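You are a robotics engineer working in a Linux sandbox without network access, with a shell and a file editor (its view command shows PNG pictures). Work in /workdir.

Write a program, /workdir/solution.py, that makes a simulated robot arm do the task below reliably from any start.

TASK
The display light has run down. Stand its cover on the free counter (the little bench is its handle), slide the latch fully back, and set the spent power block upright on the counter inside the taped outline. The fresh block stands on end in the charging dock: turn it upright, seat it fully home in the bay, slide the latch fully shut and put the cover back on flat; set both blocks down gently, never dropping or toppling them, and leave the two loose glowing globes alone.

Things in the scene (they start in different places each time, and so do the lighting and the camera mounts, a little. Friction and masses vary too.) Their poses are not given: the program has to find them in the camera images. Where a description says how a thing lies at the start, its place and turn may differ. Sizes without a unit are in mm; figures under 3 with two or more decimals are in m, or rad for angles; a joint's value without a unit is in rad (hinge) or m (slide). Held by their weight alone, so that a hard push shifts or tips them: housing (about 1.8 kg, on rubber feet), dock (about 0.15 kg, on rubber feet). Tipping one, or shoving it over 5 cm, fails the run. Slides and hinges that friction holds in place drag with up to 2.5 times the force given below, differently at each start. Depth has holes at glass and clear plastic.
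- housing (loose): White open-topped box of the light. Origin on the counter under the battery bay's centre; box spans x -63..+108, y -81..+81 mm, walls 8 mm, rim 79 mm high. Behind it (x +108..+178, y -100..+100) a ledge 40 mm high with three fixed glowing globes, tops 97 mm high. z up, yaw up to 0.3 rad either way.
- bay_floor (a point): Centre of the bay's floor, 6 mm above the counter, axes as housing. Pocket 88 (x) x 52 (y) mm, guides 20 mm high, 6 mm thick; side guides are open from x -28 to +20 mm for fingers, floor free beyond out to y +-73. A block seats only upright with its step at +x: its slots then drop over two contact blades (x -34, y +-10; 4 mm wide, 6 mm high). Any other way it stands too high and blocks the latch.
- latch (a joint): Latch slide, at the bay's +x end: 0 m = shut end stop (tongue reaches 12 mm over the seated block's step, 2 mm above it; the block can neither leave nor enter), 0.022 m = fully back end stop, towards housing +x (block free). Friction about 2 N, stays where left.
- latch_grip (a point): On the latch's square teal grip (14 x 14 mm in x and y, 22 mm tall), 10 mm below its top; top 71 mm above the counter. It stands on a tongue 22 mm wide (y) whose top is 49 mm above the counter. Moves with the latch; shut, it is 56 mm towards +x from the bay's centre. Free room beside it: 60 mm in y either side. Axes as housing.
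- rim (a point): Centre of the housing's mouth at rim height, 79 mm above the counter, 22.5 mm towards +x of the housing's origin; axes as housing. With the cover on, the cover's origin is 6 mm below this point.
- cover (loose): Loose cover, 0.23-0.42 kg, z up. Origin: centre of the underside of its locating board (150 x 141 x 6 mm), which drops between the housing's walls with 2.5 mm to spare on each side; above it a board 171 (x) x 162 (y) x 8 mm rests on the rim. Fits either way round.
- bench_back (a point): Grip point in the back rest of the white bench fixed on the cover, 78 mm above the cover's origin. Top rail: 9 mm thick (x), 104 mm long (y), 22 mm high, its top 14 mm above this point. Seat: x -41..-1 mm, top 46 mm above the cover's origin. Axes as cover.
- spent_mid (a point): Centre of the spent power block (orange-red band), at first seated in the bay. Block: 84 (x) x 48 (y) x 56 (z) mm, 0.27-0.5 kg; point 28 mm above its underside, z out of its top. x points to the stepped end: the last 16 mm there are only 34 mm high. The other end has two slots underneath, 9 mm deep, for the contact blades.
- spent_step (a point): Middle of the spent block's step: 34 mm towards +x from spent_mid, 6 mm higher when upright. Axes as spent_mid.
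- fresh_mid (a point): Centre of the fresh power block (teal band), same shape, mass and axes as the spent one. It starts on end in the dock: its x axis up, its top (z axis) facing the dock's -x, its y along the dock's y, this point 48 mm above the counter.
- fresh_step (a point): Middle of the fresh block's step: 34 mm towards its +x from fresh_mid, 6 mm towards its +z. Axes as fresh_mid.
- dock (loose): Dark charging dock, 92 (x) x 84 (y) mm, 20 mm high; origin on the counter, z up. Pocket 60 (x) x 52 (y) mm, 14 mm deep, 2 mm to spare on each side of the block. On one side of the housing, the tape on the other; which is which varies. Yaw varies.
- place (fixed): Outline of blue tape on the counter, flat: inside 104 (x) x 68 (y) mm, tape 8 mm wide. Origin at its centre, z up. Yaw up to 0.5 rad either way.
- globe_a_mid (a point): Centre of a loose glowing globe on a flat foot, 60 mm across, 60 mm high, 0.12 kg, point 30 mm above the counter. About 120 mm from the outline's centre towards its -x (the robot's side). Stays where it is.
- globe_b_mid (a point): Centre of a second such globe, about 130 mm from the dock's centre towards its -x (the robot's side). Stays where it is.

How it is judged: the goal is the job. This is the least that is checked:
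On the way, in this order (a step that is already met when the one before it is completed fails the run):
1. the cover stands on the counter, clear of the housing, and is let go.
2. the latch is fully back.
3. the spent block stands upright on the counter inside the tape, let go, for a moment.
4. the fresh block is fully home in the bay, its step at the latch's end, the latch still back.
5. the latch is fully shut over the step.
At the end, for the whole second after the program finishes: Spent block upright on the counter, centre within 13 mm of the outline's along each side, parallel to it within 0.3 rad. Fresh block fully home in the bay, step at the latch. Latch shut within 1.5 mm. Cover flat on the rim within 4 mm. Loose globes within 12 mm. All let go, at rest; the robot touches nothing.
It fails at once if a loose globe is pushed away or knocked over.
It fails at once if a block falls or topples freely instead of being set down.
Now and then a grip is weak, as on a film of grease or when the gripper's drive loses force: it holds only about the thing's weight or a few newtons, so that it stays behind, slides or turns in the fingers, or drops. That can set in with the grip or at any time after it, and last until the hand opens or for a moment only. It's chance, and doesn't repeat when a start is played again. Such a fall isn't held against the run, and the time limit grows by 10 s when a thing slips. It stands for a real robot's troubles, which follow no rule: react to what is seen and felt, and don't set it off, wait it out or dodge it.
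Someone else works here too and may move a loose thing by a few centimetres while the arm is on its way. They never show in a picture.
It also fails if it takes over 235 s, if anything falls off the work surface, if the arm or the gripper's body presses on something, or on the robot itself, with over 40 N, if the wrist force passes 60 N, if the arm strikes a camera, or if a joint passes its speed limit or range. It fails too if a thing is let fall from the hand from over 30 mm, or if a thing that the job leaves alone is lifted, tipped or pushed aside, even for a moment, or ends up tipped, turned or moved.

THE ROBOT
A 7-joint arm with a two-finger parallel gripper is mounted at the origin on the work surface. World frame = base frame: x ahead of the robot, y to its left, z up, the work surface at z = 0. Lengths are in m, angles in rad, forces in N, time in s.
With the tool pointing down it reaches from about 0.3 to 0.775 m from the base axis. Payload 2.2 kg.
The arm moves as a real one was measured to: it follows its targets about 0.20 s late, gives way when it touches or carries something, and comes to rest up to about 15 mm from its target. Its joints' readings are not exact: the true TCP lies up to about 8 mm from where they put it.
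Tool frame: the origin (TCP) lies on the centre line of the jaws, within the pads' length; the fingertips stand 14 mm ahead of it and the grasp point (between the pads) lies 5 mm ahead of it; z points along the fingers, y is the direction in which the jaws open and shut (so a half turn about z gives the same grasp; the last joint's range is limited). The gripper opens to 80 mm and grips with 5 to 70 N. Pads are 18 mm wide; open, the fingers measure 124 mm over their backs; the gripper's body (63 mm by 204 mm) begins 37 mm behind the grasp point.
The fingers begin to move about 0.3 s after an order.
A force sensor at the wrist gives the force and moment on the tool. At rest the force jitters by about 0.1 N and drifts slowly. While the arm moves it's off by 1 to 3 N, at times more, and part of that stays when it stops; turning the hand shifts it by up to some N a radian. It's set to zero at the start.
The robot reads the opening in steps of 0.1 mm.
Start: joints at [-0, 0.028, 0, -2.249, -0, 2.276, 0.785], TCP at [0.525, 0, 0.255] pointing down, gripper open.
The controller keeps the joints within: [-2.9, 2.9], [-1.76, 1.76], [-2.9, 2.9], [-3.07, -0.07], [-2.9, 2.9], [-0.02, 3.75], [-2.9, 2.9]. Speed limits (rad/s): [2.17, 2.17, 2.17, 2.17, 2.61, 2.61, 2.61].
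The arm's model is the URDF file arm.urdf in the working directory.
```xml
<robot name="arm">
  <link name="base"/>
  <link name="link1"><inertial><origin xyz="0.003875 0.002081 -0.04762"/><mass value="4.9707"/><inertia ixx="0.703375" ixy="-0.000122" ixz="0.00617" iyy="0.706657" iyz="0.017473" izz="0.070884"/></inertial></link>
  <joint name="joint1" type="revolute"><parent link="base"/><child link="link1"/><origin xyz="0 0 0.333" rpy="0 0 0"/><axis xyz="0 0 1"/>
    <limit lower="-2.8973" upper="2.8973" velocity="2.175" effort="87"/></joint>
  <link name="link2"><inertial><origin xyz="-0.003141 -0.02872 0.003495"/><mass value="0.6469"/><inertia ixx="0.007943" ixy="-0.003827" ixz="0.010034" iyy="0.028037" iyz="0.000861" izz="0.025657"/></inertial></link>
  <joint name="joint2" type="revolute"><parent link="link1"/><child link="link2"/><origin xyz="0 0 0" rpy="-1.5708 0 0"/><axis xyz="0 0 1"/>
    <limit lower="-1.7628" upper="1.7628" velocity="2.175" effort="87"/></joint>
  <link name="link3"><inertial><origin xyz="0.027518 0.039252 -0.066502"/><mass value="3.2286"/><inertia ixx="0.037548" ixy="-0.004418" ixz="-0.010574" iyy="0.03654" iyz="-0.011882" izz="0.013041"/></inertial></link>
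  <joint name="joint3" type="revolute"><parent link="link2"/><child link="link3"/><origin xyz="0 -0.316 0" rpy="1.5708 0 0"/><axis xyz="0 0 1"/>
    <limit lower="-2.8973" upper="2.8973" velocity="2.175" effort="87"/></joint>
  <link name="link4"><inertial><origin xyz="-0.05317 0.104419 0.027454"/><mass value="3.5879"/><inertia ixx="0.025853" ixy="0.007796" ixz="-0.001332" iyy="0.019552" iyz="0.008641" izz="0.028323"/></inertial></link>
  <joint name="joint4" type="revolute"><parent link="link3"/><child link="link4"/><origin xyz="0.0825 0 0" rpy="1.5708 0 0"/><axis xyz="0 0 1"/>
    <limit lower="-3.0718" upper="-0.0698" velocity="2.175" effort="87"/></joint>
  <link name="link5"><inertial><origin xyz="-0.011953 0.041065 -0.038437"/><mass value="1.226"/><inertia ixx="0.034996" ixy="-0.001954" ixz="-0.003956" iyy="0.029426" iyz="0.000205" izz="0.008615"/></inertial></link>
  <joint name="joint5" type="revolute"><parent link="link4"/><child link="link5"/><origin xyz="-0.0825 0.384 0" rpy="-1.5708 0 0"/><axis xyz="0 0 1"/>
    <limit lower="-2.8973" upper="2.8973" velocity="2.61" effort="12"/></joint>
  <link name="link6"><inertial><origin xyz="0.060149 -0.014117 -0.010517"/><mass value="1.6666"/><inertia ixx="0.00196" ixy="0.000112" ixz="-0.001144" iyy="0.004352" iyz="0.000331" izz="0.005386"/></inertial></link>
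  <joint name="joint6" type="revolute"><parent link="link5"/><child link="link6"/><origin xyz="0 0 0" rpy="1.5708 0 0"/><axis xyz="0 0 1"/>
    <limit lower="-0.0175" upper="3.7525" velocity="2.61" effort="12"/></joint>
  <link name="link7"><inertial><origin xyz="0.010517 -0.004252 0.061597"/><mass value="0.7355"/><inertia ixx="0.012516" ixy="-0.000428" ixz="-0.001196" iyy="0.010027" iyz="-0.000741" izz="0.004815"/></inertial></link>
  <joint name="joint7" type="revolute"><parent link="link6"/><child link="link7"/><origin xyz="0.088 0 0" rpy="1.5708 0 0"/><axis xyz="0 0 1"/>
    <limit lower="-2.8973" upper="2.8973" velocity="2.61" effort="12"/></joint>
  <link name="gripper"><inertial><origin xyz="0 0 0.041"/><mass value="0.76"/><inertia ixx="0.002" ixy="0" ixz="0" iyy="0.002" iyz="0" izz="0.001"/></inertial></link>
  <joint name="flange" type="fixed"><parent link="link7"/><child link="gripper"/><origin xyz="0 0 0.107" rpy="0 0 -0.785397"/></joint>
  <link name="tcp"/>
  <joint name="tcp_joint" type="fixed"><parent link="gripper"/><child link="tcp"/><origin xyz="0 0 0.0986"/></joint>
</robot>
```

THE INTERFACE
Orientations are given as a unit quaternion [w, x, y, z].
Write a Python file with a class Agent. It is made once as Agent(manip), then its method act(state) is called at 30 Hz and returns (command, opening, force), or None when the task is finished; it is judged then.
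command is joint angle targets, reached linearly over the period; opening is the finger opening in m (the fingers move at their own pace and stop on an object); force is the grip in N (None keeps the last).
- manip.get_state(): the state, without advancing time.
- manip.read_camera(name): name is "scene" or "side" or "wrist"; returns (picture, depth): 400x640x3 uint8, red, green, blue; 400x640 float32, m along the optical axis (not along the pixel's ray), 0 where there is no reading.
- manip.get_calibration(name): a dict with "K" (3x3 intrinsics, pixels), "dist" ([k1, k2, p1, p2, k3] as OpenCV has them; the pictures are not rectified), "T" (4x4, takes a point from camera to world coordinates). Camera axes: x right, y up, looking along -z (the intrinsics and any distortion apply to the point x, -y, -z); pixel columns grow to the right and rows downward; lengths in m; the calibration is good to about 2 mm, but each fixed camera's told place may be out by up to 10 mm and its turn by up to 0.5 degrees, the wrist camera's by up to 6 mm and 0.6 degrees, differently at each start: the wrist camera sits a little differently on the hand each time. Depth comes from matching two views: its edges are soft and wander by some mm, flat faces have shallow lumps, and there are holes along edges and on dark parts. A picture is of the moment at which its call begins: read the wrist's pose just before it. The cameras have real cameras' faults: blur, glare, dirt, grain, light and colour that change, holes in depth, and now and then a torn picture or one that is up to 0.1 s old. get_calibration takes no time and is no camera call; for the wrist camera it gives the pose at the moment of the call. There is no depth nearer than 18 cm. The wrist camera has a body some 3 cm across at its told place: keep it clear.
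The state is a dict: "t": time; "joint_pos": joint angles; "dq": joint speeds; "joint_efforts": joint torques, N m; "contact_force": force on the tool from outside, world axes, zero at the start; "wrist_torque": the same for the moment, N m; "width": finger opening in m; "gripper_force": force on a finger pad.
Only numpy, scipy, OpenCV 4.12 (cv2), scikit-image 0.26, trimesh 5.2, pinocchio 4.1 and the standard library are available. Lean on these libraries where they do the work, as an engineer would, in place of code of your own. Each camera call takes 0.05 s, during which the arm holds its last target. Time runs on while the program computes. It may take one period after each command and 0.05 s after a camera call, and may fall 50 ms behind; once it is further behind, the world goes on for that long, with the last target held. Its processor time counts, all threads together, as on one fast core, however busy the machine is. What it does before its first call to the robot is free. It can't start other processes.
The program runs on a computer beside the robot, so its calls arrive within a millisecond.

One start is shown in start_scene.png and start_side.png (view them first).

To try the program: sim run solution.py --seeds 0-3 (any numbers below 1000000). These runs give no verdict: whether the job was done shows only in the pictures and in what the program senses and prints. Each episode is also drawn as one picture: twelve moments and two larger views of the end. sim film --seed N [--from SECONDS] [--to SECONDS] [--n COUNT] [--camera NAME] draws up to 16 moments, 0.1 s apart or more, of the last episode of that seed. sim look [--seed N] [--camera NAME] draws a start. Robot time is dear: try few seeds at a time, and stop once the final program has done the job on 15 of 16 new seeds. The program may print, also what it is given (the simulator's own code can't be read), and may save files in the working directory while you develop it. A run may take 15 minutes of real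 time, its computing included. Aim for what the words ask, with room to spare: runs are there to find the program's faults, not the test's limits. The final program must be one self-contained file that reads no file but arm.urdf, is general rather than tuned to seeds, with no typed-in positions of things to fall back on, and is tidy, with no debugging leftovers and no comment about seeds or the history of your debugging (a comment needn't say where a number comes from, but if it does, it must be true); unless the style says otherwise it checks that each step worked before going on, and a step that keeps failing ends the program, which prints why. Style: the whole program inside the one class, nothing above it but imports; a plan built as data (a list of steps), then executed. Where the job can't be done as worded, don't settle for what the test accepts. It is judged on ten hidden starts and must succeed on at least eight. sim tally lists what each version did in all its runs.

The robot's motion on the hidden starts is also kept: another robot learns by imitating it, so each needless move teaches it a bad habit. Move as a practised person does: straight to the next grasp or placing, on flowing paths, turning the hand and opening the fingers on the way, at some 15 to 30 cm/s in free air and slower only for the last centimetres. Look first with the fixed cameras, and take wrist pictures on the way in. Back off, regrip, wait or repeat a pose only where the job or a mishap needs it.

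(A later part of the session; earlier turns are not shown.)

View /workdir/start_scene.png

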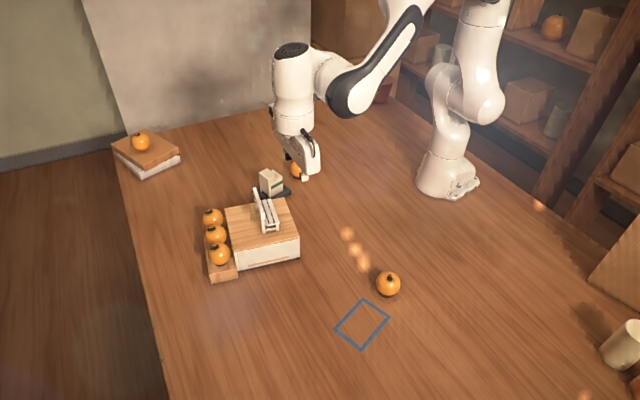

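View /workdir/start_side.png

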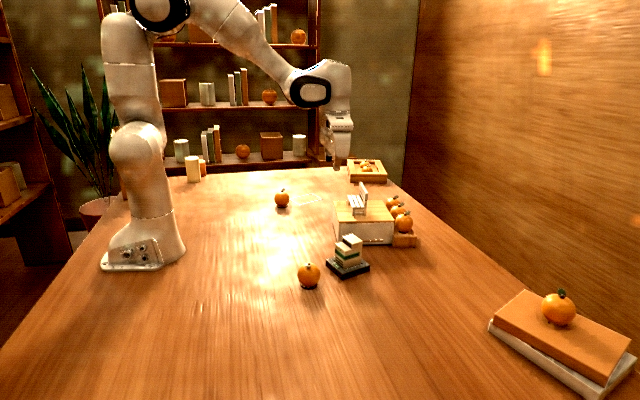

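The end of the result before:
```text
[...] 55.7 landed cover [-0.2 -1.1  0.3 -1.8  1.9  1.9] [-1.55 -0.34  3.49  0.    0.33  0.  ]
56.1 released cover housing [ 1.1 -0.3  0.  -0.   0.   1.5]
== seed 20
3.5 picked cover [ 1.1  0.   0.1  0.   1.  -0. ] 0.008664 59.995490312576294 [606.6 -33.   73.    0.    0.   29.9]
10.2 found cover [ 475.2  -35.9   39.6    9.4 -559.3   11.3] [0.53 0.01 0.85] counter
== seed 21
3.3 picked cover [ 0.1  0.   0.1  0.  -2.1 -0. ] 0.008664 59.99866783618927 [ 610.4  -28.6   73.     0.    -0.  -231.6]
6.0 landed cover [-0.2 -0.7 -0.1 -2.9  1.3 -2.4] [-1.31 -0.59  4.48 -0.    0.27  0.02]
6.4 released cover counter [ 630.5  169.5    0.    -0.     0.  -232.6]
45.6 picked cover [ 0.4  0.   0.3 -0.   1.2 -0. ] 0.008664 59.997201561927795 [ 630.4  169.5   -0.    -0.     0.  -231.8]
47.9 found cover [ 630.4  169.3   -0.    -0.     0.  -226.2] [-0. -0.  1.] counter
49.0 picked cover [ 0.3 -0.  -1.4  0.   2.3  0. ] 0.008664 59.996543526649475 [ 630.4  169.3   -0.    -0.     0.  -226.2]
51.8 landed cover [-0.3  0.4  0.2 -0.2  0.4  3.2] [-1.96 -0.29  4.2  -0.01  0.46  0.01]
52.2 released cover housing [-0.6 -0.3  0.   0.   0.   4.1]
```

```bash
cd /workdir; python - <<'E'
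import pickle,numpy as np,glob
for s in range(3,22):
    L=pickle.load(open('data/r%d.pkl'%s,'rb'));out=[];prev=0
    for a,b in zip(L['ticks'],L['ticks'][1:]):
        w=a[1][1]==0 and 3<b[0]['gripper_force']<.8*a[1][2] and 3<a[0]['gripper_force']<.8*a[1][2]
        if w and not prev: out.append([round(b[0]['t'],1),0,0])
        if w: out[-1][1:]=round(b[0]['t'],1),round(b[0]['gripper_force'])
        prev=w
    print(s,out)
E
python show.py 21 ep 19 31
```

View /workdir/pics/film_44_20.png

View /workdir/a.png

```text
3 []
4 []
5 []
6 [[32.6, 33.0, 24]]
7 [[13.0, 13.4, 15], [44.8, 44.9, 27]]
8 []
9 []
10 []
11 [[43.4, 44.8, 30]]
12 []
13 [[15.7, 15.8, 32]]
14 []
15 []
16 [[36.0, 37.5, 6]]
17 []
18 []
19 [[32.8, 33.9, 15]]
20 []
21 [[21.6, 22.7, 11], [24.3, 25.3, 32], [46.0, 46.0, 21]]
== seed 21
21.5 picked fresh [-0.  -0.  -0.7 -0.  -0.8  0. ] 0.047652 59.95633900165558 [  483.3  -299.3    48.    133.9 -1566.6   133.9]
23.2 found fresh [  483.4  -299.3    48.    133.2 -1566.7   133.2] [1. 0. 0.] dock
24.1 picked fresh [-0.2 -0.  -0.6  0.  -1.1  0. ] 0.047652 59.995479583740234 [  483.4  -299.4    48.    133.8 -1566.7   133.8]
25.8 found fresh [  483.4  -299.4    48.    133.4 -1566.7   133.4] [1. 0. 0.] dock
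26.8 picked fresh [-0.2 -0.  -0.5  0.  -1.2  0. ] 0.047652 59.99444782733917 [  483.4  -299.4    48.    134.  -1566.6   134. ]
```

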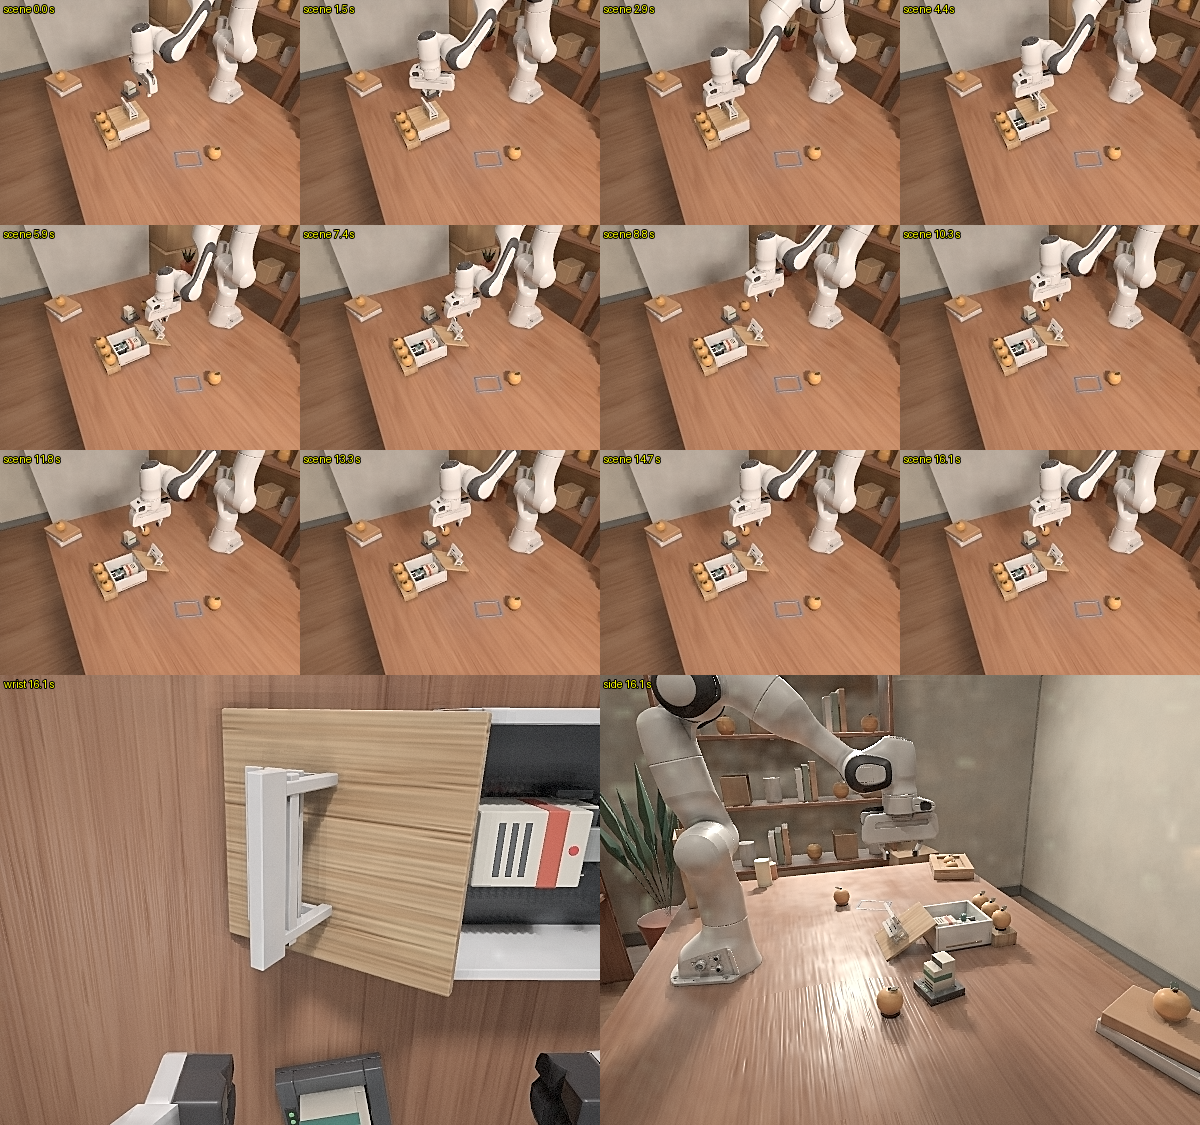

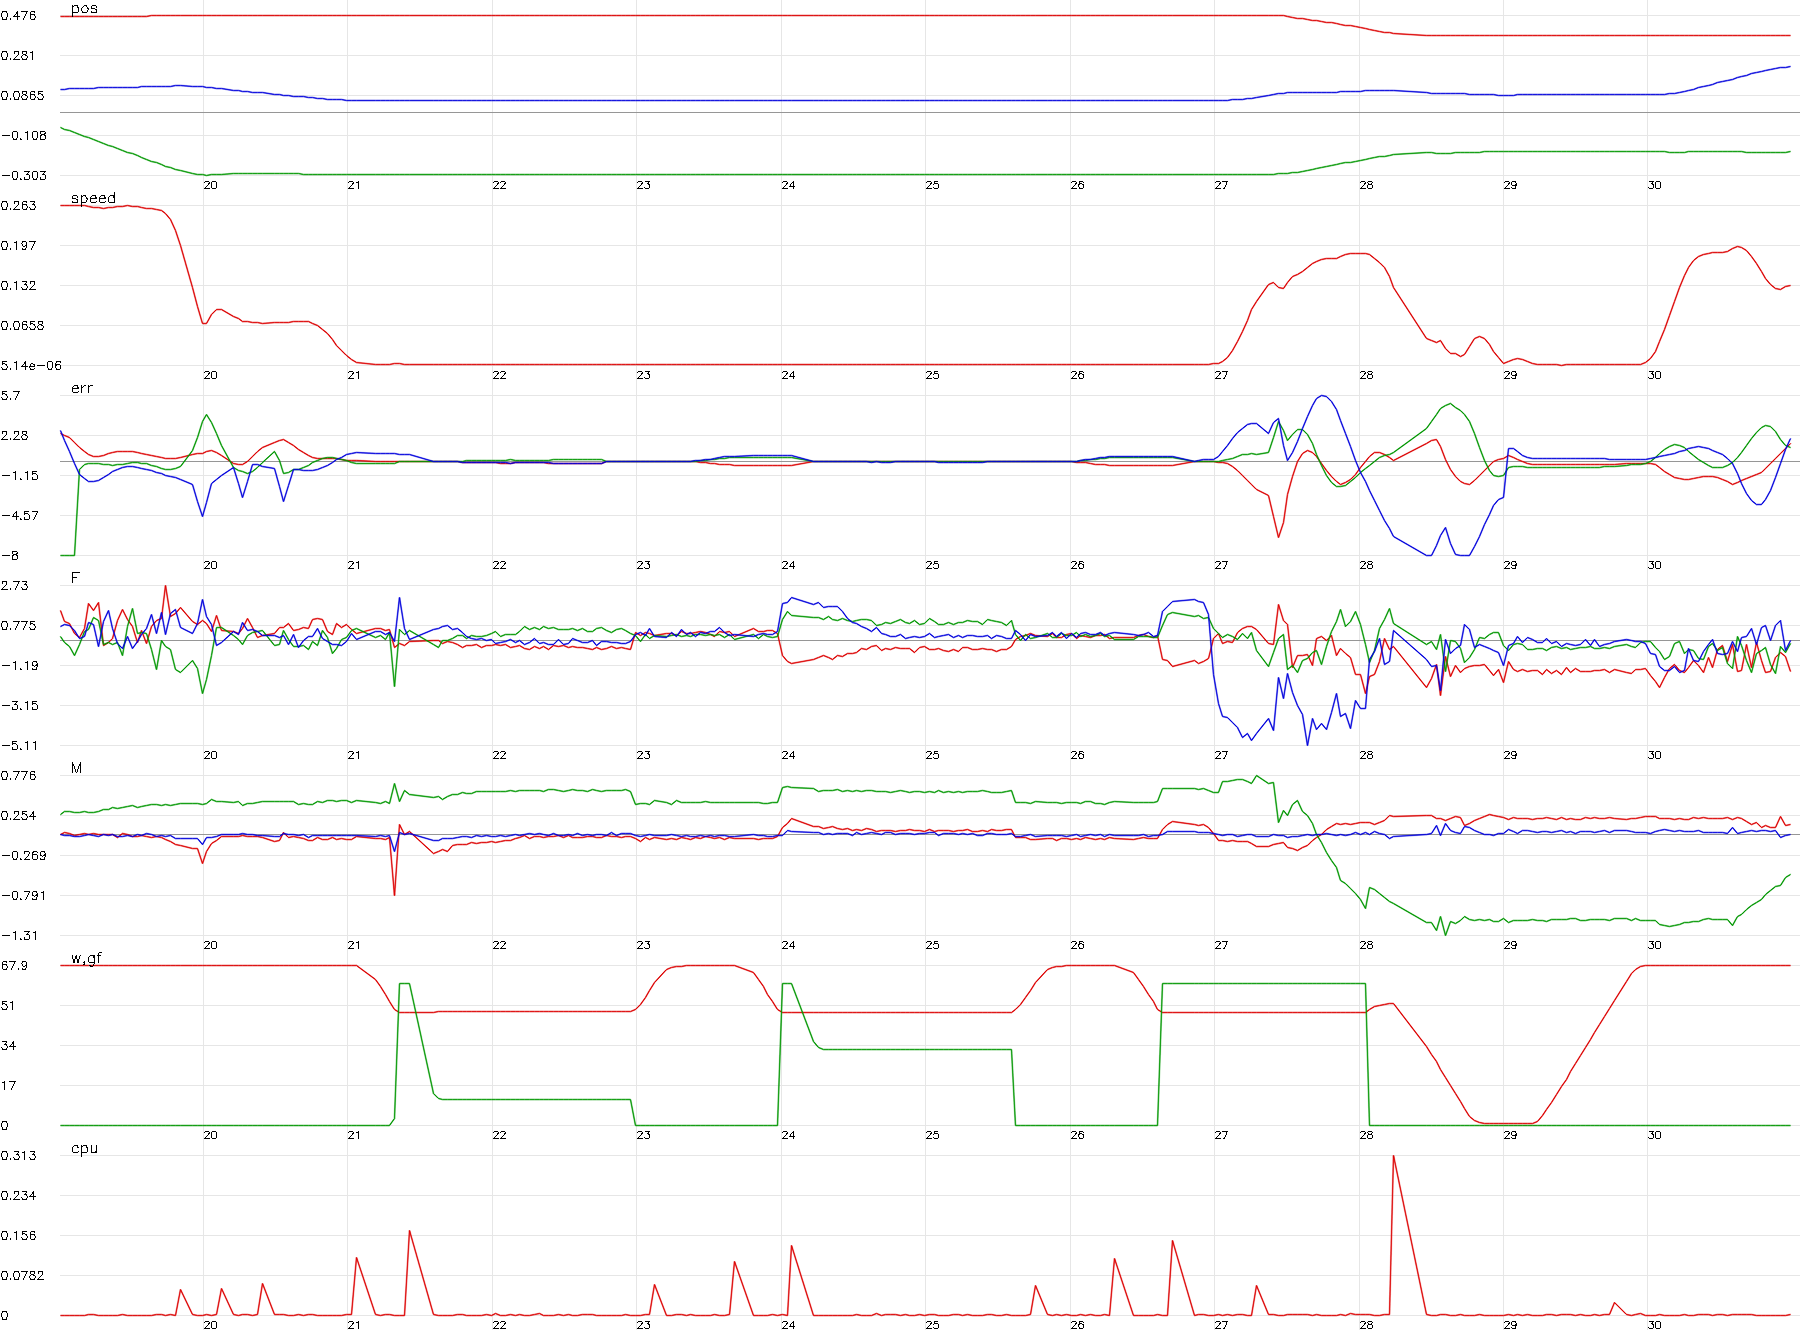

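```bash
cd /workdir; python - <<'E'
from ed import *
method('cover_grasp','''
    def cover_grasp(self):
        """Grasp of the bench's top rail; if the cover leans, the hand leans as far as it can."""
        tilt = pin.log3(self.at["cover"][:3, :3].T @ self.squared("cover")[:3, :3])
        return self.easiest("cover", [
            self.screw(np.r_[0, 0, 0.079, share * tilt]) @ self.pose(yaw=yaw) @ self.DOWN
            for yaw, share in product((np.pi / 2, -np.pi / 2), (0, 0.25, 0.5, 1))])
''')
edit(("""        return self.state["width"] < self.held_width - 0.005""","""        return self.state["width"] < self.held_width - 0.003"""),
("""            ("put the cover back",""","""            ("keep the spent block in the outline", self.transfer, ("spent", "tape")),
            ("put the cover back","""),
('''"""Bring a thing to its seat on another, first turning it upright if it is a block."""''','''"""Bring a thing to its seat on another, unless it is there; a block is turned upright."""'''),
("""        self.cameras, self.rays = {}, {}
        self.joint_offset = np.zeros(7)

""","""        self.clutter = None  # height map of what else stands on the counter

        self.cameras, self.rays = {}, {}
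        self.lens = self.mount = None  # the wrist camera's intrinsics and pose on the hand
        self.joint_offset, self.offset_variance = np.zeros(7), None
        self.calibrating = True  # until the first grip

        self.target = self.last_target = self.joints = self.trail = None
"""),("        self.calibrating = True\n        self.level","        self.level"),
("def release(self, support, doubt=0.001):","def release(self, support):"),("self.doubt(doubt)","self.doubt(0.001)"),
)
E
awk 'length>100{print FILENAME":"FNR": "length}' solution.py; sed -n 95,720p solution.py
```

```bash
cd /workdir; sim film --seed 10 --from 23.9 --to 26.2 --n 12 --camera wrist
```

```text
solution.py:43: 102
solution.py:261: 101
solution.py:341: 104
solution.py:394: 101
solution.py:639: 102
solution.py:693: 101
solution.py:839: 101
solution.py:942: 101
solution.py:1016: 101
solution.py:1026: 102
solution.py:1129: 102
solution.py:1164: 101
solution.py:1176: 101
solution.py:1262: 102
solution.py:1263: 104
solution.py:1299: 101
solution.py:1330: 101
solution.py:1364: 101
        self.clutter = None  # height map of what else stands on the counter

        self.cameras, self.rays = {}, {}
        self.lens = self.mount = None  # the wrist camera's intrinsics and pose on the hand
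        self.joint_offset, self.offset_variance = np.zeros(7), None
        self.calibrating = True  # until the first grip

        self.target = self.last_target = self.joints = self.trail = None
        self.opening, self.squeeze = 0.08, 20.0
        self.integral, self.payload = np.zeros(7), 0.0
        self.touching = self.picture_next = False
        self.forces = deque(maxlen=12)
        self.state = self.program = None

    # ------------------------------------------------------------------ the plan

    def plan(self):
        return [
            ("find the things", self.find_things, ()),
            ("stand the cover on the counter", self.park_cover, ()),
            ("slide the latch back", self.slide_latch, (self.LATCH_BACK,)),
            ("set the spent block in the outline", self.transfer, ("spent", "tape")),
            ("seat the fresh block in the bay", self.transfer, ("fresh", "housing")),
            ("slide the latch shut", self.slide_latch, (self.LATCH_SHUT,)),
            ("keep the spent block in the outline", self.transfer, ("spent", "tape")),
            ("put the cover back", self.transfer, ("cover", "housing")),
            ("withdraw and check the cover", self.inspect_cover, ()),
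        ]

    def execute(self, steps):
        failures = [0] * len(steps)
        index, upset = 0, False
        while index < len(steps):
            label, action, arguments = steps[index]
            try:
                if upset and index > 0:
                    yield from self.recover()
                yield from action(*arguments)
                index, upset = index + 1, False
            except self.Mishap as mishap:
                failures[index] += 1
                if failures[index] == self.TRIES:
                    print(f"Giving up: could not {label}: {mishap}.")
                    return
                print(f"{self.state['t']:.1f} s, {label}: {mishap}; trying again.")
                upset = True
                if isinstance(mishap, self.Undone):
                    index -= 1

    def act(self, state):
        self.state = state
        self.forces.append(np.r_[state["contact_force"], state["wrist_torque"]])
        if self.program is None:
            self.hold_here()
            self.program = self.execute(self.plan())
        if self.held:
            self.at[self.held] = self.hand() @ self.grip
        try:
            next(self.program)
        except StopIteration:
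            return None
        return self.joint_command(), self.opening, self.squeeze

    # ------------------------------------------------------------------ the steps

    def find_things(self):
        yield
        self.calibrate_wrist()
        for camera in self.FIXED_CAMERAS:
            self.calibrate_fixed(camera)
        shots = {camera: self.manip.read_camera(camera) for camera in self.FIXED_CAMERAS}
        for camera, (_, depth) in shots.items():
            self.level_fixed(camera, depth)
        clouds = [self.cloud(camera, self.cameras[camera], depth)
                  for camera, (_, depth) in shots.items()]
        points = np.vstack([cloud for _, cloud in clouds])

        self.at = {"housing": self.pose(), "latch": self.pose(), "dock": self.pose(),
                   "fresh": self.pose(z=0.048, pitch=-np.pi / 2)}
        for name in ("cover", "spent"):
            self.at[name] = self.seat(name, "housing")
        for name, low, high, size in (("housing", 0.078, 0.096, 0.15), ("dock", 0.066, 0.1, 0.05)):
            loose = self.unexplained(points, [] if name == "housing" else self.group("housing"))
            x, y = self.densest(loose[(loose[:, 2] > low) & (loose[:, 2] < high)], size)
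            starts = [self.pose(x, y, yaw=yaw) for yaw in (-0.25, 0.25)]
            found, share = self.fit_depth(name, starts, clouds, self.group("housing"))
            if share < 0.6:
                raise self.Mishap(f"the {name} is not to be seen")
            self.relocate(name, found)
        self.at["tape"] = self.find_tape(shots)
        for name, beside, distance in (("globe_a", "tape", 0.12), ("globe_b", "dock", 0.13)):
            self.at[name] = self.at[beside] @ self.pose(-distance)
            self.at[name] = self.fit_depth(name, [self.at[name]], clouds, self.at)[0]
        clutter = self.raster(self.unexplained(points, self.at, 0.03))
        self.clutter = clutter * (ndimage.uniform_filter(1.0 * (clutter > 0.015), 5) > 0.3)
        self.hold_here()

    def park_cover(self):
        if self.rests_on.get("cover") == "counter" and self.stands_free("cover"):
            return
        yield from self.pick("cover", self.cover_grasp())
        if self.origin[1] == "housing":
            self.cover_home = self.origin[0]
        spot = self.free_spot("cover", self.levelled("cover"), (0,))
        yield from self.put_down(lambda: spot)
        yield from self.release("counter")

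    def slide_latch(self, position):
        yield from self.reach("latch", self.pose(0.056, 0, 0.0625) @ self.DOWN, 0.04)
        calm = self.wrench(4)[:3]
        yield from self.close("latch", 0.014, 40)
        start, axis = self.hand(), self.at["housing"][:3, 0]
        sign = 1 if position == self.LATCH_BACK else -1
        travel = abs(position - self.latch_position())

        def stopped():
            return sign * (calm - self.wrench(2)[:3]) @ axis > 7.5

        stops = [(self.pose(*(sign * axis * way)) @ start, speed)
                 for way, speed in ((travel, 0.05), (travel + 0.016, 0.025))]
        felt = yield from self.move(stops, until=stopped)
        went = sign * (self.hand() - start)[:3, 3] @ axis
        self.hold_here(0.0015 * sign * axis)
        if felt and sign < 0 and travel > 0.02 and 0.008 < travel - went < 0.016:
            yield from self.move([(self.pose(*(0.005 * axis)) @ start, 0.03)])
            del self.rests_on["fresh"]
            raise self.Undone("the fresh block stands in the latch's way")
        self.at["latch"] = self.at["housing"] @ self.pose(
            position - sign * np.clip(travel - went, 0, travel))
        yield from self.open(0.068 if sign > 0 else 0.04, 0.02)

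        def arrived():
            return felt and abs(self.latch_position() - position) < 0.0035

        if not arrived():
            yield from self.withdraw(0.05)
            view = self.wrist_view()
            self.see("housing", view)
            self.at["latch"] = self.at["housing"] @ self.pose(self.LATCH_BACK / 2)
            self.see_latch(view, 0.0)
            if not arrived():
                raise self.Mishap("the latch did not reach its end stop")
        self.at["latch"] = self.at["housing"] @ self.pose(position)

    def transfer(self, name, base):
        """Bring a thing to its seat on another, unless it is there; a block is turned upright."""
        if self.is_seated(name, base):
            self.rests_on[name] = base
            return
        if name == "cover":
            grasp = self.cover_grasp()
        else:
            yield from self.make_upright(name, base)
            grasp = self.top_grasp()
        yield from self.pick(name, grasp)
        yield from self.put_down(lambda: self.seat(name, base), base)
        yield from self.release(base)
        if not self.is_seated(name, base):
            del self.rests_on[name]
            raise self.Mishap(f"it does not sit right on the {base}")

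    def inspect_cover(self):
        yield from self.withdraw(max(0.22 - self.target[2, 3], 0.001))
        for _ in range(3):
            view = self.wrist_view()
            points = self.cloud("wrist", view["eye"], view["depth"])[1][::20]
            points = self.apply(np.linalg.inv(self.seat("cover", "housing")), points) - [0, 0, 0.014]
            points = points[(np.abs(points) < [0.078, 0.074, 0.012]).all(1)]
            if len(points) > 200 and (np.abs(self.fit_plane(points, (0.005, 0.002)))
                                      < [0.02, 0.02, 0.0035]).all():
                return
            yield from self.wait(0.1)
        del self.rests_on["cover"]
        raise self.Undone("the cover does not lie flat")

    def withdraw(self, height):
        yield from self.move([(self.pose(z=height) @ self.target, 0.18)])
        yield from self.wait(self.LAG)

    def recover(self):
        """Empty the hand, and find again whatever has slipped or moved."""
        yield from self.brake()
        if self.held and not self.grip_lost():
            yield from self.set_aside()
            return
        self.held = None
        yield from self.open(0.068, 0.05)
        lost = [name for name in self.LOOSE if name not in self.rests_on]
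        for name in lost:
            yield from self.search(name)
        if not lost:
            clear = self.route(self.target, 0)[-1][0]
            yield from self.withdraw((clear - self.target)[2, 3] + 0.001)
            self.survey(self.at)

    # ------------------------------------------------------------------ handling things

    def seat(self, name, base):
        pose = self.at[base] @ self.pose(*self.SEATS[name, base])
        if name == "cover" and self.apart(pose, self.cover_home) < 0.0045:
            return self.cover_home
        return pose

    def is_seated(self, name, base):
        error = np.linalg.inv(self.seat(name, base)) @ self.at[name]
        return (np.abs(error[:2, 3]).max() < 0.008 and abs(error[2, 3]) < 0.003
                and error[2, 2] > np.cos(0.03) and abs(error[1, 0]) < 0.15)

    def latch_position(self):
        return (np.linalg.inv(self.at["housing"]) @ self.at["latch"])[0, 3]

    def top_grasp(self, yaw=0.0):
        """Grasp of an upright block above its centre of mass, the hand clear of the rim."""
        return self.pose(-0.003, 0, 0.016, yaw) @ self.DOWN

    def cover_grasp(self):
        """Grasp of the bench's top rail; if the cover leans, the hand leans as far as it can."""
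        tilt = pin.log3(self.at["cover"][:3, :3].T @ self.squared("cover")[:3, :3])
        return self.easiest("cover", [
            self.screw(np.r_[0, 0, 0.079, share * tilt]) @ self.pose(yaw=yaw) @ self.DOWN
            for yaw, share in product((np.pi / 2, -np.pi / 2), (0, 0.25, 0.5, 1))])

    def easiest(self, name, grasps):
        """The first of the grasps that the arm can take."""
        for grasp in grasps:
            if self.reachable(self.at[name] @ grasp):
                return grasp
        raise self.Mishap(f"no grasp of the {name} is within reach")

    def squared(self, name):
        """The pose of a thing with its tilt taken out."""
        pose = self.at[name].copy()
        up = np.array([0, 0, 1.0]) if name == "cover" else self.up_axis(pose)
        pose[:3, :3] = self.turn_onto(pose[:3, :3] @ up, [0, 0, 1]) @ pose[:3, :3]
        return pose

    def levelled(self, name):
        """The pose of a thing if it stood on the counter, on the face that is now lowest."""
        pose = self.squared(name)
        pose[2, 3] = 0 if name == "cover" else np.abs(pose[2, :3]) @ self.BLOCK_HALF
        return pose

    def make_upright(self, name, base):
        """Tip a block by quarter turns, and swing it round if need be, until it can be carried."""
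        for _ in range(8):
            up = self.up_axis(self.at[name])
            grasps = self.tipping_grasps(up) if up[2] < 1 else [self.top_grasp(), self.top_grasp(np.pi)]
            grasp = self.easiest(name, grasps)
            shift = self.room_needed(name, grasp)
            if shift.any():
                yield from self.drag(name, shift)
            elif up[2] < 1:
                yield from self.pick(name, grasp)
                yield from self.tip(name, up, self.at[base])
            elif grasp is not grasps[0]:
                yield from self.pick(name, grasp)
                spot = self.free_spot(name, self.levelled(name), (-1.5, 1.5), self.at[base])
                yield from self.put_down(lambda: spot)
                yield from self.release("counter")
            else:
                return
        raise self.Mishap("the block will not stand upright")

    @staticmethod
    def next_up(up):
        """The axis of a block that should point up after its next quarter turn."""
        return np.array([0, 0, 1.0] if up[0] else [1.0, 0, 0])

    def tipping_grasps(self, up):
        new_up, frame = self.next_up(up), np.eye(4)
        frame[:3, :3] = np.c_[-new_up, np.cross(new_up, up), up]
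        frame[:3, 3] = (up + new_up) * [0.014, 0.006, 0.010]
        return [frame @ self.pose(pitch=-lean) @ self.pose(yaw=yaw) @ self.DOWN
                for lean, yaw in product((self.PICK_LEAN, 0), (0, np.pi))]

    def tip(self, name, up, onward):
        """Give the held block a quarter turn and let it go on the counter.

        The wrist makes most of the turn in the air. For the rest, the block is lowered about its
        edge on the counter, pivoting between lightly closed fingers.
        """
        new_up = self.next_up(up)
        axis = np.cross(new_up, up)
        flat = self.levelled(name) @ self.screw(np.r_[0, 0, 0, axis * np.pi / 2])
        flat[2, 3] = new_up @ self.BLOCK_HALF
        edge = self.pose(*(-(up + new_up) * self.BLOCK_HALF))

        def hand_at(share):
            """The hand's pose relative to the flat block, with a share of the pivot still to go."""
            grasp = np.linalg.inv(self.grip)
            angle = max(np.arctan2(-grasp[:3, 2] @ up, -grasp[:3, 2] @ new_up) - self.PLACE_LEAN, 0)
            hand, on_arc = (edge @ self.screw(np.r_[0, 0, 0, -axis * angle * part])
                            @ np.linalg.inv(edge) @ grasp for part in (1, share))
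            hand[:3, 3] = on_arc[:3, 3]
            return hand

        spot = self.free_spot(name, flat, (0, -0.4, 0.4, -0.8, 0.8, -1.5, 1.5), onward,
                              [hand_at(0)] + [self.top_grasp()] * int(new_up[2]))
        yield from self.lower(lambda: spot @ hand_at(1))
        arc = [(self.pose(z=-0.004) @ spot @ hand_at(share), 0.06) for share in (0.75, 0.5, 0.25, 0)]
        grip = np.linalg.inv(hand_at(0))
        self.held, self.squeeze = None, 12
        yield from self.move(arc + [(self.pose(z=-0.004) @ arc[-1][0], self.SLOW)])
        self.hold_here()
        self.at[name] = self.hand() @ grip
        too_high = (self.at[name] - spot)[2, 3] > 0.005
        yield from self.open(self.held_width + 0.02, self.held_width + 0.002)
        if too_high:
            raise self.Mishap("the block did not come down flat")
< truncated lines 328-356 >
...   self.touching = True
        yield from self.move([(self.pose(z=-0.025) @ touch, 0.025)],
                             until=lambda: self.wrench(2)[2] - calm > 12)
        yield from self.move([(self.pose(*1.5 * shift) @ self.target, 0.05)],
                             until=lambda: (self.hand() - touch)[:3, 3] @ shift > shift @ shift)
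        self.hold_here()
        del self.rests_on[name]
        yield from self.search(name)

    def pick(self, name, grasp):
        width = 0.009 if name == "cover" else 2 * self.BLOCK_HALF[np.abs(grasp[:3, 1]).argmax()]
        jaws = grasp[:3, 1]
        opening = 0.04 if name == "cover" else width + 0.02
        if name != "cover" and not self.is_level(self.at[name]):
            grasp, opening = np.linalg.inv(self.at[name]) @ self.squared(name) @ grasp, 0.078
        yield from self.reach(name, grasp, opening)
        yield from self.close(name, width, 60)
        view = self.wrist_view()
        if name == "spent" and self.rests_on[name] == "housing":
            self.see_latch(view, 0.4)
            if self.latch_position() < self.LATCH_BACK - 0.003:
                raise self.Undone("the latch is not fully back")
        support, self.variance[name] = self.rests_on.pop(name), self.doubt(0.003)
        if name != "cover" and not self.see(name, view) and self.is_level(self.at[name]):
            view = self.wrist_view()
            if not self.see(name, view) and support == "counter":
                raise self.Mishap(f"the {name} is not in the fingers as expected")
        grip = np.linalg.inv(self.hand()) @ self.at[name]
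        grip[:3] = self.turn_onto(grip[:3, :3] @ jaws, [0, 1, 0]) @ grip[:3]
        grip[1, 3] = 0
        self.origin = (self.at[name], support, self.hand())
        self.held, self.grip, self.held_width = name, grip, self.state["width"]
        change, quality, _ = self.fit_grip(view, grip)
        self.seen_grip = self.screw(change * (quality > 0 and self.size(change) < 0.0035)) @ grip

    def reach(self, name, grasp, opening):
        """Bring the open hand to a grasp: straight if it is in line with it, else from above."""
        def goal():
            return self.at[name] @ grasp

        inside = np.linalg.inv(goal()) @ self.target
        sideways = abs(inside[1, 3]) + 0.03 * np.arccos(min(inside[1, 1], 1))
        if sideways < 0.008 and abs(inside[0, 3]) < 0.1 and abs(inside[2, 3]) < 0.02:
            yield from self.open(max(opening, self.opening), opening - 0.025)
            self.touching = False
            yield from self.move([(goal(), self.NEAR)], shut=True)
        else:
            self.opening = max(opening, self.opening)
            stops = self.route(goal(), 0.05)
            yield from self.move(stops + [(goal(), 0.07)], goal, name, len(stops),
                                 opening=opening, shut=True)

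    def close(self, name, width, force):
        """Grip a thing, and meanwhile look round with the fixed cameras."""
        self.opening, self.squeeze, self.touching = 0.0, force, True
        if name == "latch" or self.calibrating:
            self.register_fixed()
        else:
            self.survey([other for other in self.at if self.base_of(other) != self.base_of(name)])
        widths = deque(maxlen=3)
        for _ in range(60):
            yield
            widths.append(self.state["width"])
            if len(widths) == 3 and np.ptp(widths) < 0.0003 and self.state["gripper_force"] > 0.5:
                break
        self.hold_here()
        if abs(self.state["width"] - width) > 0.004:
            raise self.Mishap("the fingers missed their grip")

    def open(self, opening, enough):
        self.opening = opening
        for _ in range(45):
            if self.state["width"] > enough:
                return
            yield

    def release(self, support):
        name, self.held = self.held, None
        self.at[name] = self.hand() @ self.grip
        self.at[name] = self.levelled(name)
        if support != "counter":
            self.at[name][2, 3] = self.seat(name, support)[2, 3]
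        self.variance[name] = self.doubt(0.001)
        self.hold_here()
        yield from self.open(max(self.held_width + 0.02, 0.04), self.held_width + 0.004)
        if not any(self.see(name, self.wrist_view()) for _ in range(3)):
            raise self.Mishap(f"the {name} is not where it was let go")
        self.rests_on[name] = support

    def lower(self, goal, base=None):
        """Carry the held thing to above a goal for the hand, and go down until it touches."""
        lip = {"fresh": 0.02, "cover": 0.006}[self.held] if base == "housing" else 0.0
        stops = self.route(goal(), 0.04)
        if (stops[0][0] - self.target)[2, 3] > 0.012:
            stops.insert(0, (self.pose(z=0.012) @ self.target, 0.06))
        return (yield from self.feel_down(stops, goal, base, lip + 0.015))

    def feel_down(self, stops, goal, base, caution):
        """Pass the stops and sink, slowly from the height `caution`, until the held thing bears
        on something. Return the wrench that this adds."""
        calm = []

        def landed():
            if (self.target - goal())[2, 3] > caution:
                return False
            if len(calm) < 9:
                calm.append(self.wrench(2))
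            push = self.wrench(2)[2] - np.median(calm, axis=0)[2]
            self.touching = push > 2
            return push > 4.5 and len(calm) == 9

        sink = [(self.pose(z=height) @ goal(), speed)
                for height, speed in ((caution, 0.1), (0.004, self.SLOW), (-0.014, 0.018))]
        yield from self.move(stops + sink, goal, base, len(stops), landed)
        yield from self.wait(0.13)
        return self.wrench(4) - np.median(calm, axis=0)

    def put_down(self, place, base=None):
        """Set the held thing on a place; if it catches on an edge, step away from that edge."""
        nudge = np.zeros(3)

        def goal():
            hand = self.pose(*nudge) @ place() @ np.linalg.inv(self.grip)
            if base and -hand[2, 2] < np.cos(0.15):
                raise self.Mishap(f"the {self.held} has turned in the fingers")
            return hand

        wrench = yield from self.lower(goal, base)
        for _ in range(7):
            height = (self.hand() - goal())[2, 3]
            if height < (0.0024 if base == "housing" else 0.012):
                return
            if base != "housing":
                break
            drop = self.SENSOR_HEIGHT + self.grip[2, 3] - self.boxes[self.held][0, 4]
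            lever = np.r_[[-wrench[4], wrench[3]] - drop * wrench[:2], 0]
            stops = [(self.pose(z=height + 0.007) @ goal(), 0.05)]
            nudge -= 0.0022 * lever / np.linalg.norm(lever)
            stops.append((self.pose(z=height + 0.007) @ goal(), 0.01))
            wrench = yield from self.feel_down(stops, goal, None, height + 0.007)
        raise self.Mishap("it stands too high")

    def set_aside(self):
        """Let go of the held thing where it came from, or else on the free counter."""
        name, (_, _, hand) = self.held, self.origin
        if np.linalg.norm((hand - self.hand())[:2, 3]) < 0.02 and self.is_level(self.origin[0]):
            calm = self.wrench(4)[2]
            above = self.pose(z=(self.hand() - hand)[2, 3]) @ hand
            yield from self.move([(above, 0.05), (hand, 0.04)],
                                 until=lambda: self.wrench(2)[2] - calm > 8)
            yield from self.wait(self.LAG)
            self.held = None
            self.hold_here()
            yield from self.open(self.held_width + 0.02, self.held_width + 0.012)
            yield from self.search(name)
        else:
            self.see_grip(self.wrist_view())
            self.at[name] = self.hand() @ self.grip
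            spot = self.free_spot(name, self.levelled(name), (0, -0.7, 0.7, -1.5, 1.5))
            yield from self.put_down(lambda: spot)
            yield from self.release("counter")

    def grip_lost(self):
        return self.state["width"] < self.held_width - 0.003

    def search(self, name):
        """Find a thing that left the fingers: where it was picked, or however it lies now."""
        last = self.at[name]
        self.at[name], support, _ = self.origin
        self.variance[name] = self.doubt(0.005)
        if self.see(name, self.wrist_view(), 0.55):
            self.rests_on[name] = support
            return
        self.at[name], self.opening, self.touching = last, 0.068, False
        x, y, z, yaw = self.to_vector(self.target)[:4]
        yield from self.move([(self.pose(z=max(0.17 - z, 0)) @ self.target, 0.18),
                              (self.to_pose([x, y, 0.27, yaw]), 0.18)])
        yield from self.wait(self.LAG)
        others = [other for other in self.at if other != name]
        for look in range(2):
            view = self.wrist_view()
            clouds = self.fixed_clouds() + [self.cloud("wrist", view["eye"], view["depth"])]
            points = self.unexplained(np.vstack([cloud for _, cloud in clouds]), others)
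            points = points[(self.clutter[self.cells(points)] == 0)
                            & (np.linalg.norm(points[:, :2] - last[:2, 3], axis=1) < 0.25)]
            size = 0.15 if name == "cover" else 0.07
            centre = self.densest(points, size)
            points = points[np.linalg.norm(points[:, :2] - centre, axis=1) < size]
            if len(points) < 30:
                raise self.Mishap(f"the {name} is nowhere to be seen")
            if look or np.linalg.norm(centre - self.target[:2, 3]) < 0.04:
                break
            yield from self.move([(self.pose(*(centre - self.target[:2, 3])) @ self.target, 0.2)])
            yield from self.wait(2 * self.LAG)

        top = np.percentile(points[:, 2], 99)
        if name == "cover":
            yaw = np.arctan2(last[1, 0], last[0, 0])
            starts = [self.pose(*centre, max(top - 0.092, 0), yaw + turn, pitch, roll)
                      for turn, pitch, roll in product((0, -0.4, 0.4), repeat=3)]
        else:
            upper = points[points[:, 2] > top - 0.008, :2].astype(np.float32)
            yaw = np.radians(cv2.minAreaRect(upper)[2])
            starts = [self.pose(*centre, yaw=yaw) @ self.screw(np.r_[0, 0, 0, turn])
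                      for turn in Rotation.create_group("O").as_rotvec()]
            for start in starts:
                start[2, 3] = top - np.abs(start[2, :3]) @ self.BLOCK_HALF
        self.at[name], share = self.fit_depth(name, starts, clouds + 2 * clouds[2:], others, range(6))
        if share < 0.5:
            raise self.Mishap(f"the {name} cannot be made out")
        if name == "cover" and self.at[name][2, 2] < 0.7:
            raise self.Mishap("the cover has fallen over")
        if self.is_level(self.at[name]):
            self.at[name][:3, :3] = self.levelled(name)[:3, :3]
        self.see(name, view)
        self.rests_on[name] = "housing" if self.is_seated(name, "housing") else "counter"

    # ------------------------------------------------------------------ room to move

    def cells(self, points):
        index = np.rint((points[..., :2] - self.MAP_CORNER) / self.CELL).astype(int)
        index = np.clip(index, 0, np.array(self.MAP_SIZE) - 1)
        return index[..., 0], index[..., 1]

    def raster(self, points):
        heights = np.zeros(self.MAP_SIZE)
        np.maximum.at(heights, self.cells(points), points[:, 2])
        return heights

    def obstacle_map(self, margin, without):
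        """Heights of all that stands on the counter but one thing, widened by a margin."""
        points = [self.apply(pose, self.skins[name][0])
                  for name, pose in self.at.items() if name != without]
        size = 2 * round(margin / self.CELL) + 1
        return cv2.dilate(np.maximum(self.raster(np.vstack(points)), self.clutter),
                          cv2.getStructuringElement(cv2.MORPH_ELLIPSE, (size, size)))

    def stands_free(self, name):
        points = self.apply(self.at[name], self.skins[name][0])
        return not self.obstacle_map(0.015, name)[self.cells(points)].any()

    def route(self, goal, hover):
        """Stops of the lowest arch that clears everything and ends above the goal."""
        heights = self.obstacle_map(0.02, self.held)
        body = self.hand_points
        if self.held:
            body = np.vstack([body, self.apply(self.grip, self.skins[self.held][0][::3])])
        shares = np.linspace(0, 1, 21)
        line = np.linspace(self.to_vector(self.target), self.to_vector(goal), len(shares))
        lowest = np.zeros(len(shares))
        for i, vector in enumerate(line):
            points = self.apply(self.to_pose(vector), body)
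            lowest[i] = vector[2] + (heights[self.cells(points)] - points[:, 2]).max() + 0.02
        lowest[0] = max(lowest[0], line[0, 2])
        lowest[-1] = max(lowest[-1] + 0.012, line[-1, 2] + hover)
        outline = np.r_[np.c_[shares, lowest], [[0, -1], [1, -1]]]
        corners = np.sort(ConvexHull(outline).vertices)[:-2]
        line[:, 2] = lowest
        return [(self.to_pose(line[i]), self.FAST if i else 0.17) for i in corners]

    def free_spot(self, name, flat, turns, onward=None, grasps=None):
        """The handiest pose on the bare counter with room for a thing and the hand that holds it."""
        grasps = grasps or [np.linalg.inv(self.grip)]
        heights = self.obstacle_map(0.03, name)
        spots = np.mgrid[0.15:0.7:0.015, -0.55:0.55:0.015].reshape(2, -1).T
        radius = np.linalg.norm(spots, axis=1)
        room = ndimage.distance_transform_edt(heights == 0)[self.cells(spots)] * self.CELL
        nearest, half_size = (0.315, 0.08) if name == "cover" else (0.34, 0.025)
        usable = (radius > nearest) & (radius < 0.68) & (room > half_size)
        if name == "cover":
            for other in ("tape", "dock"):
                usable &= np.linalg.norm(spots - self.at[other][:2, 3], axis=1) > 0.19
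        spots, here = spots[usable], flat[:2, 3]
        way = spots - here
        cost = np.linalg.norm(way, axis=1)
        for globe in ("globe_a", "globe_b"):
            offset = self.at[globe][:2, 3] - here
            along = np.clip(way @ offset / ((way ** 2).sum(1) + 1e-9), 0, 1)
            miss = np.linalg.norm(along[:, None] * way - offset, axis=1)
            cost += 4 * np.maximum((0.14 if name == "cover" else 0.085) - miss, 0)
        cost = cost[:, None] + 0.12 * np.abs(turns)
        if onward is not None:
            askew = self.to_vector(flat @ grasps[0])[3] - np.arctan2(onward[1, 0], onward[0, 0])
            cost += np.linalg.norm(spots - onward[:2, 3], axis=1)[:, None]
            cost += 0.12 * np.abs(np.add(askew, turns))
        thing = self.skins[name][0][::7]
        hand = np.vstack([self.apply(grasp, self.hand_points) for grasp in grasps])
        for i, j in zip(*np.unravel_index(np.argsort(cost, axis=None), cost.shape)):
            spot = self.pose(yaw=turns[j]) @ flat
```

```text
picture: /workdir/pics/part_0_10.png
```

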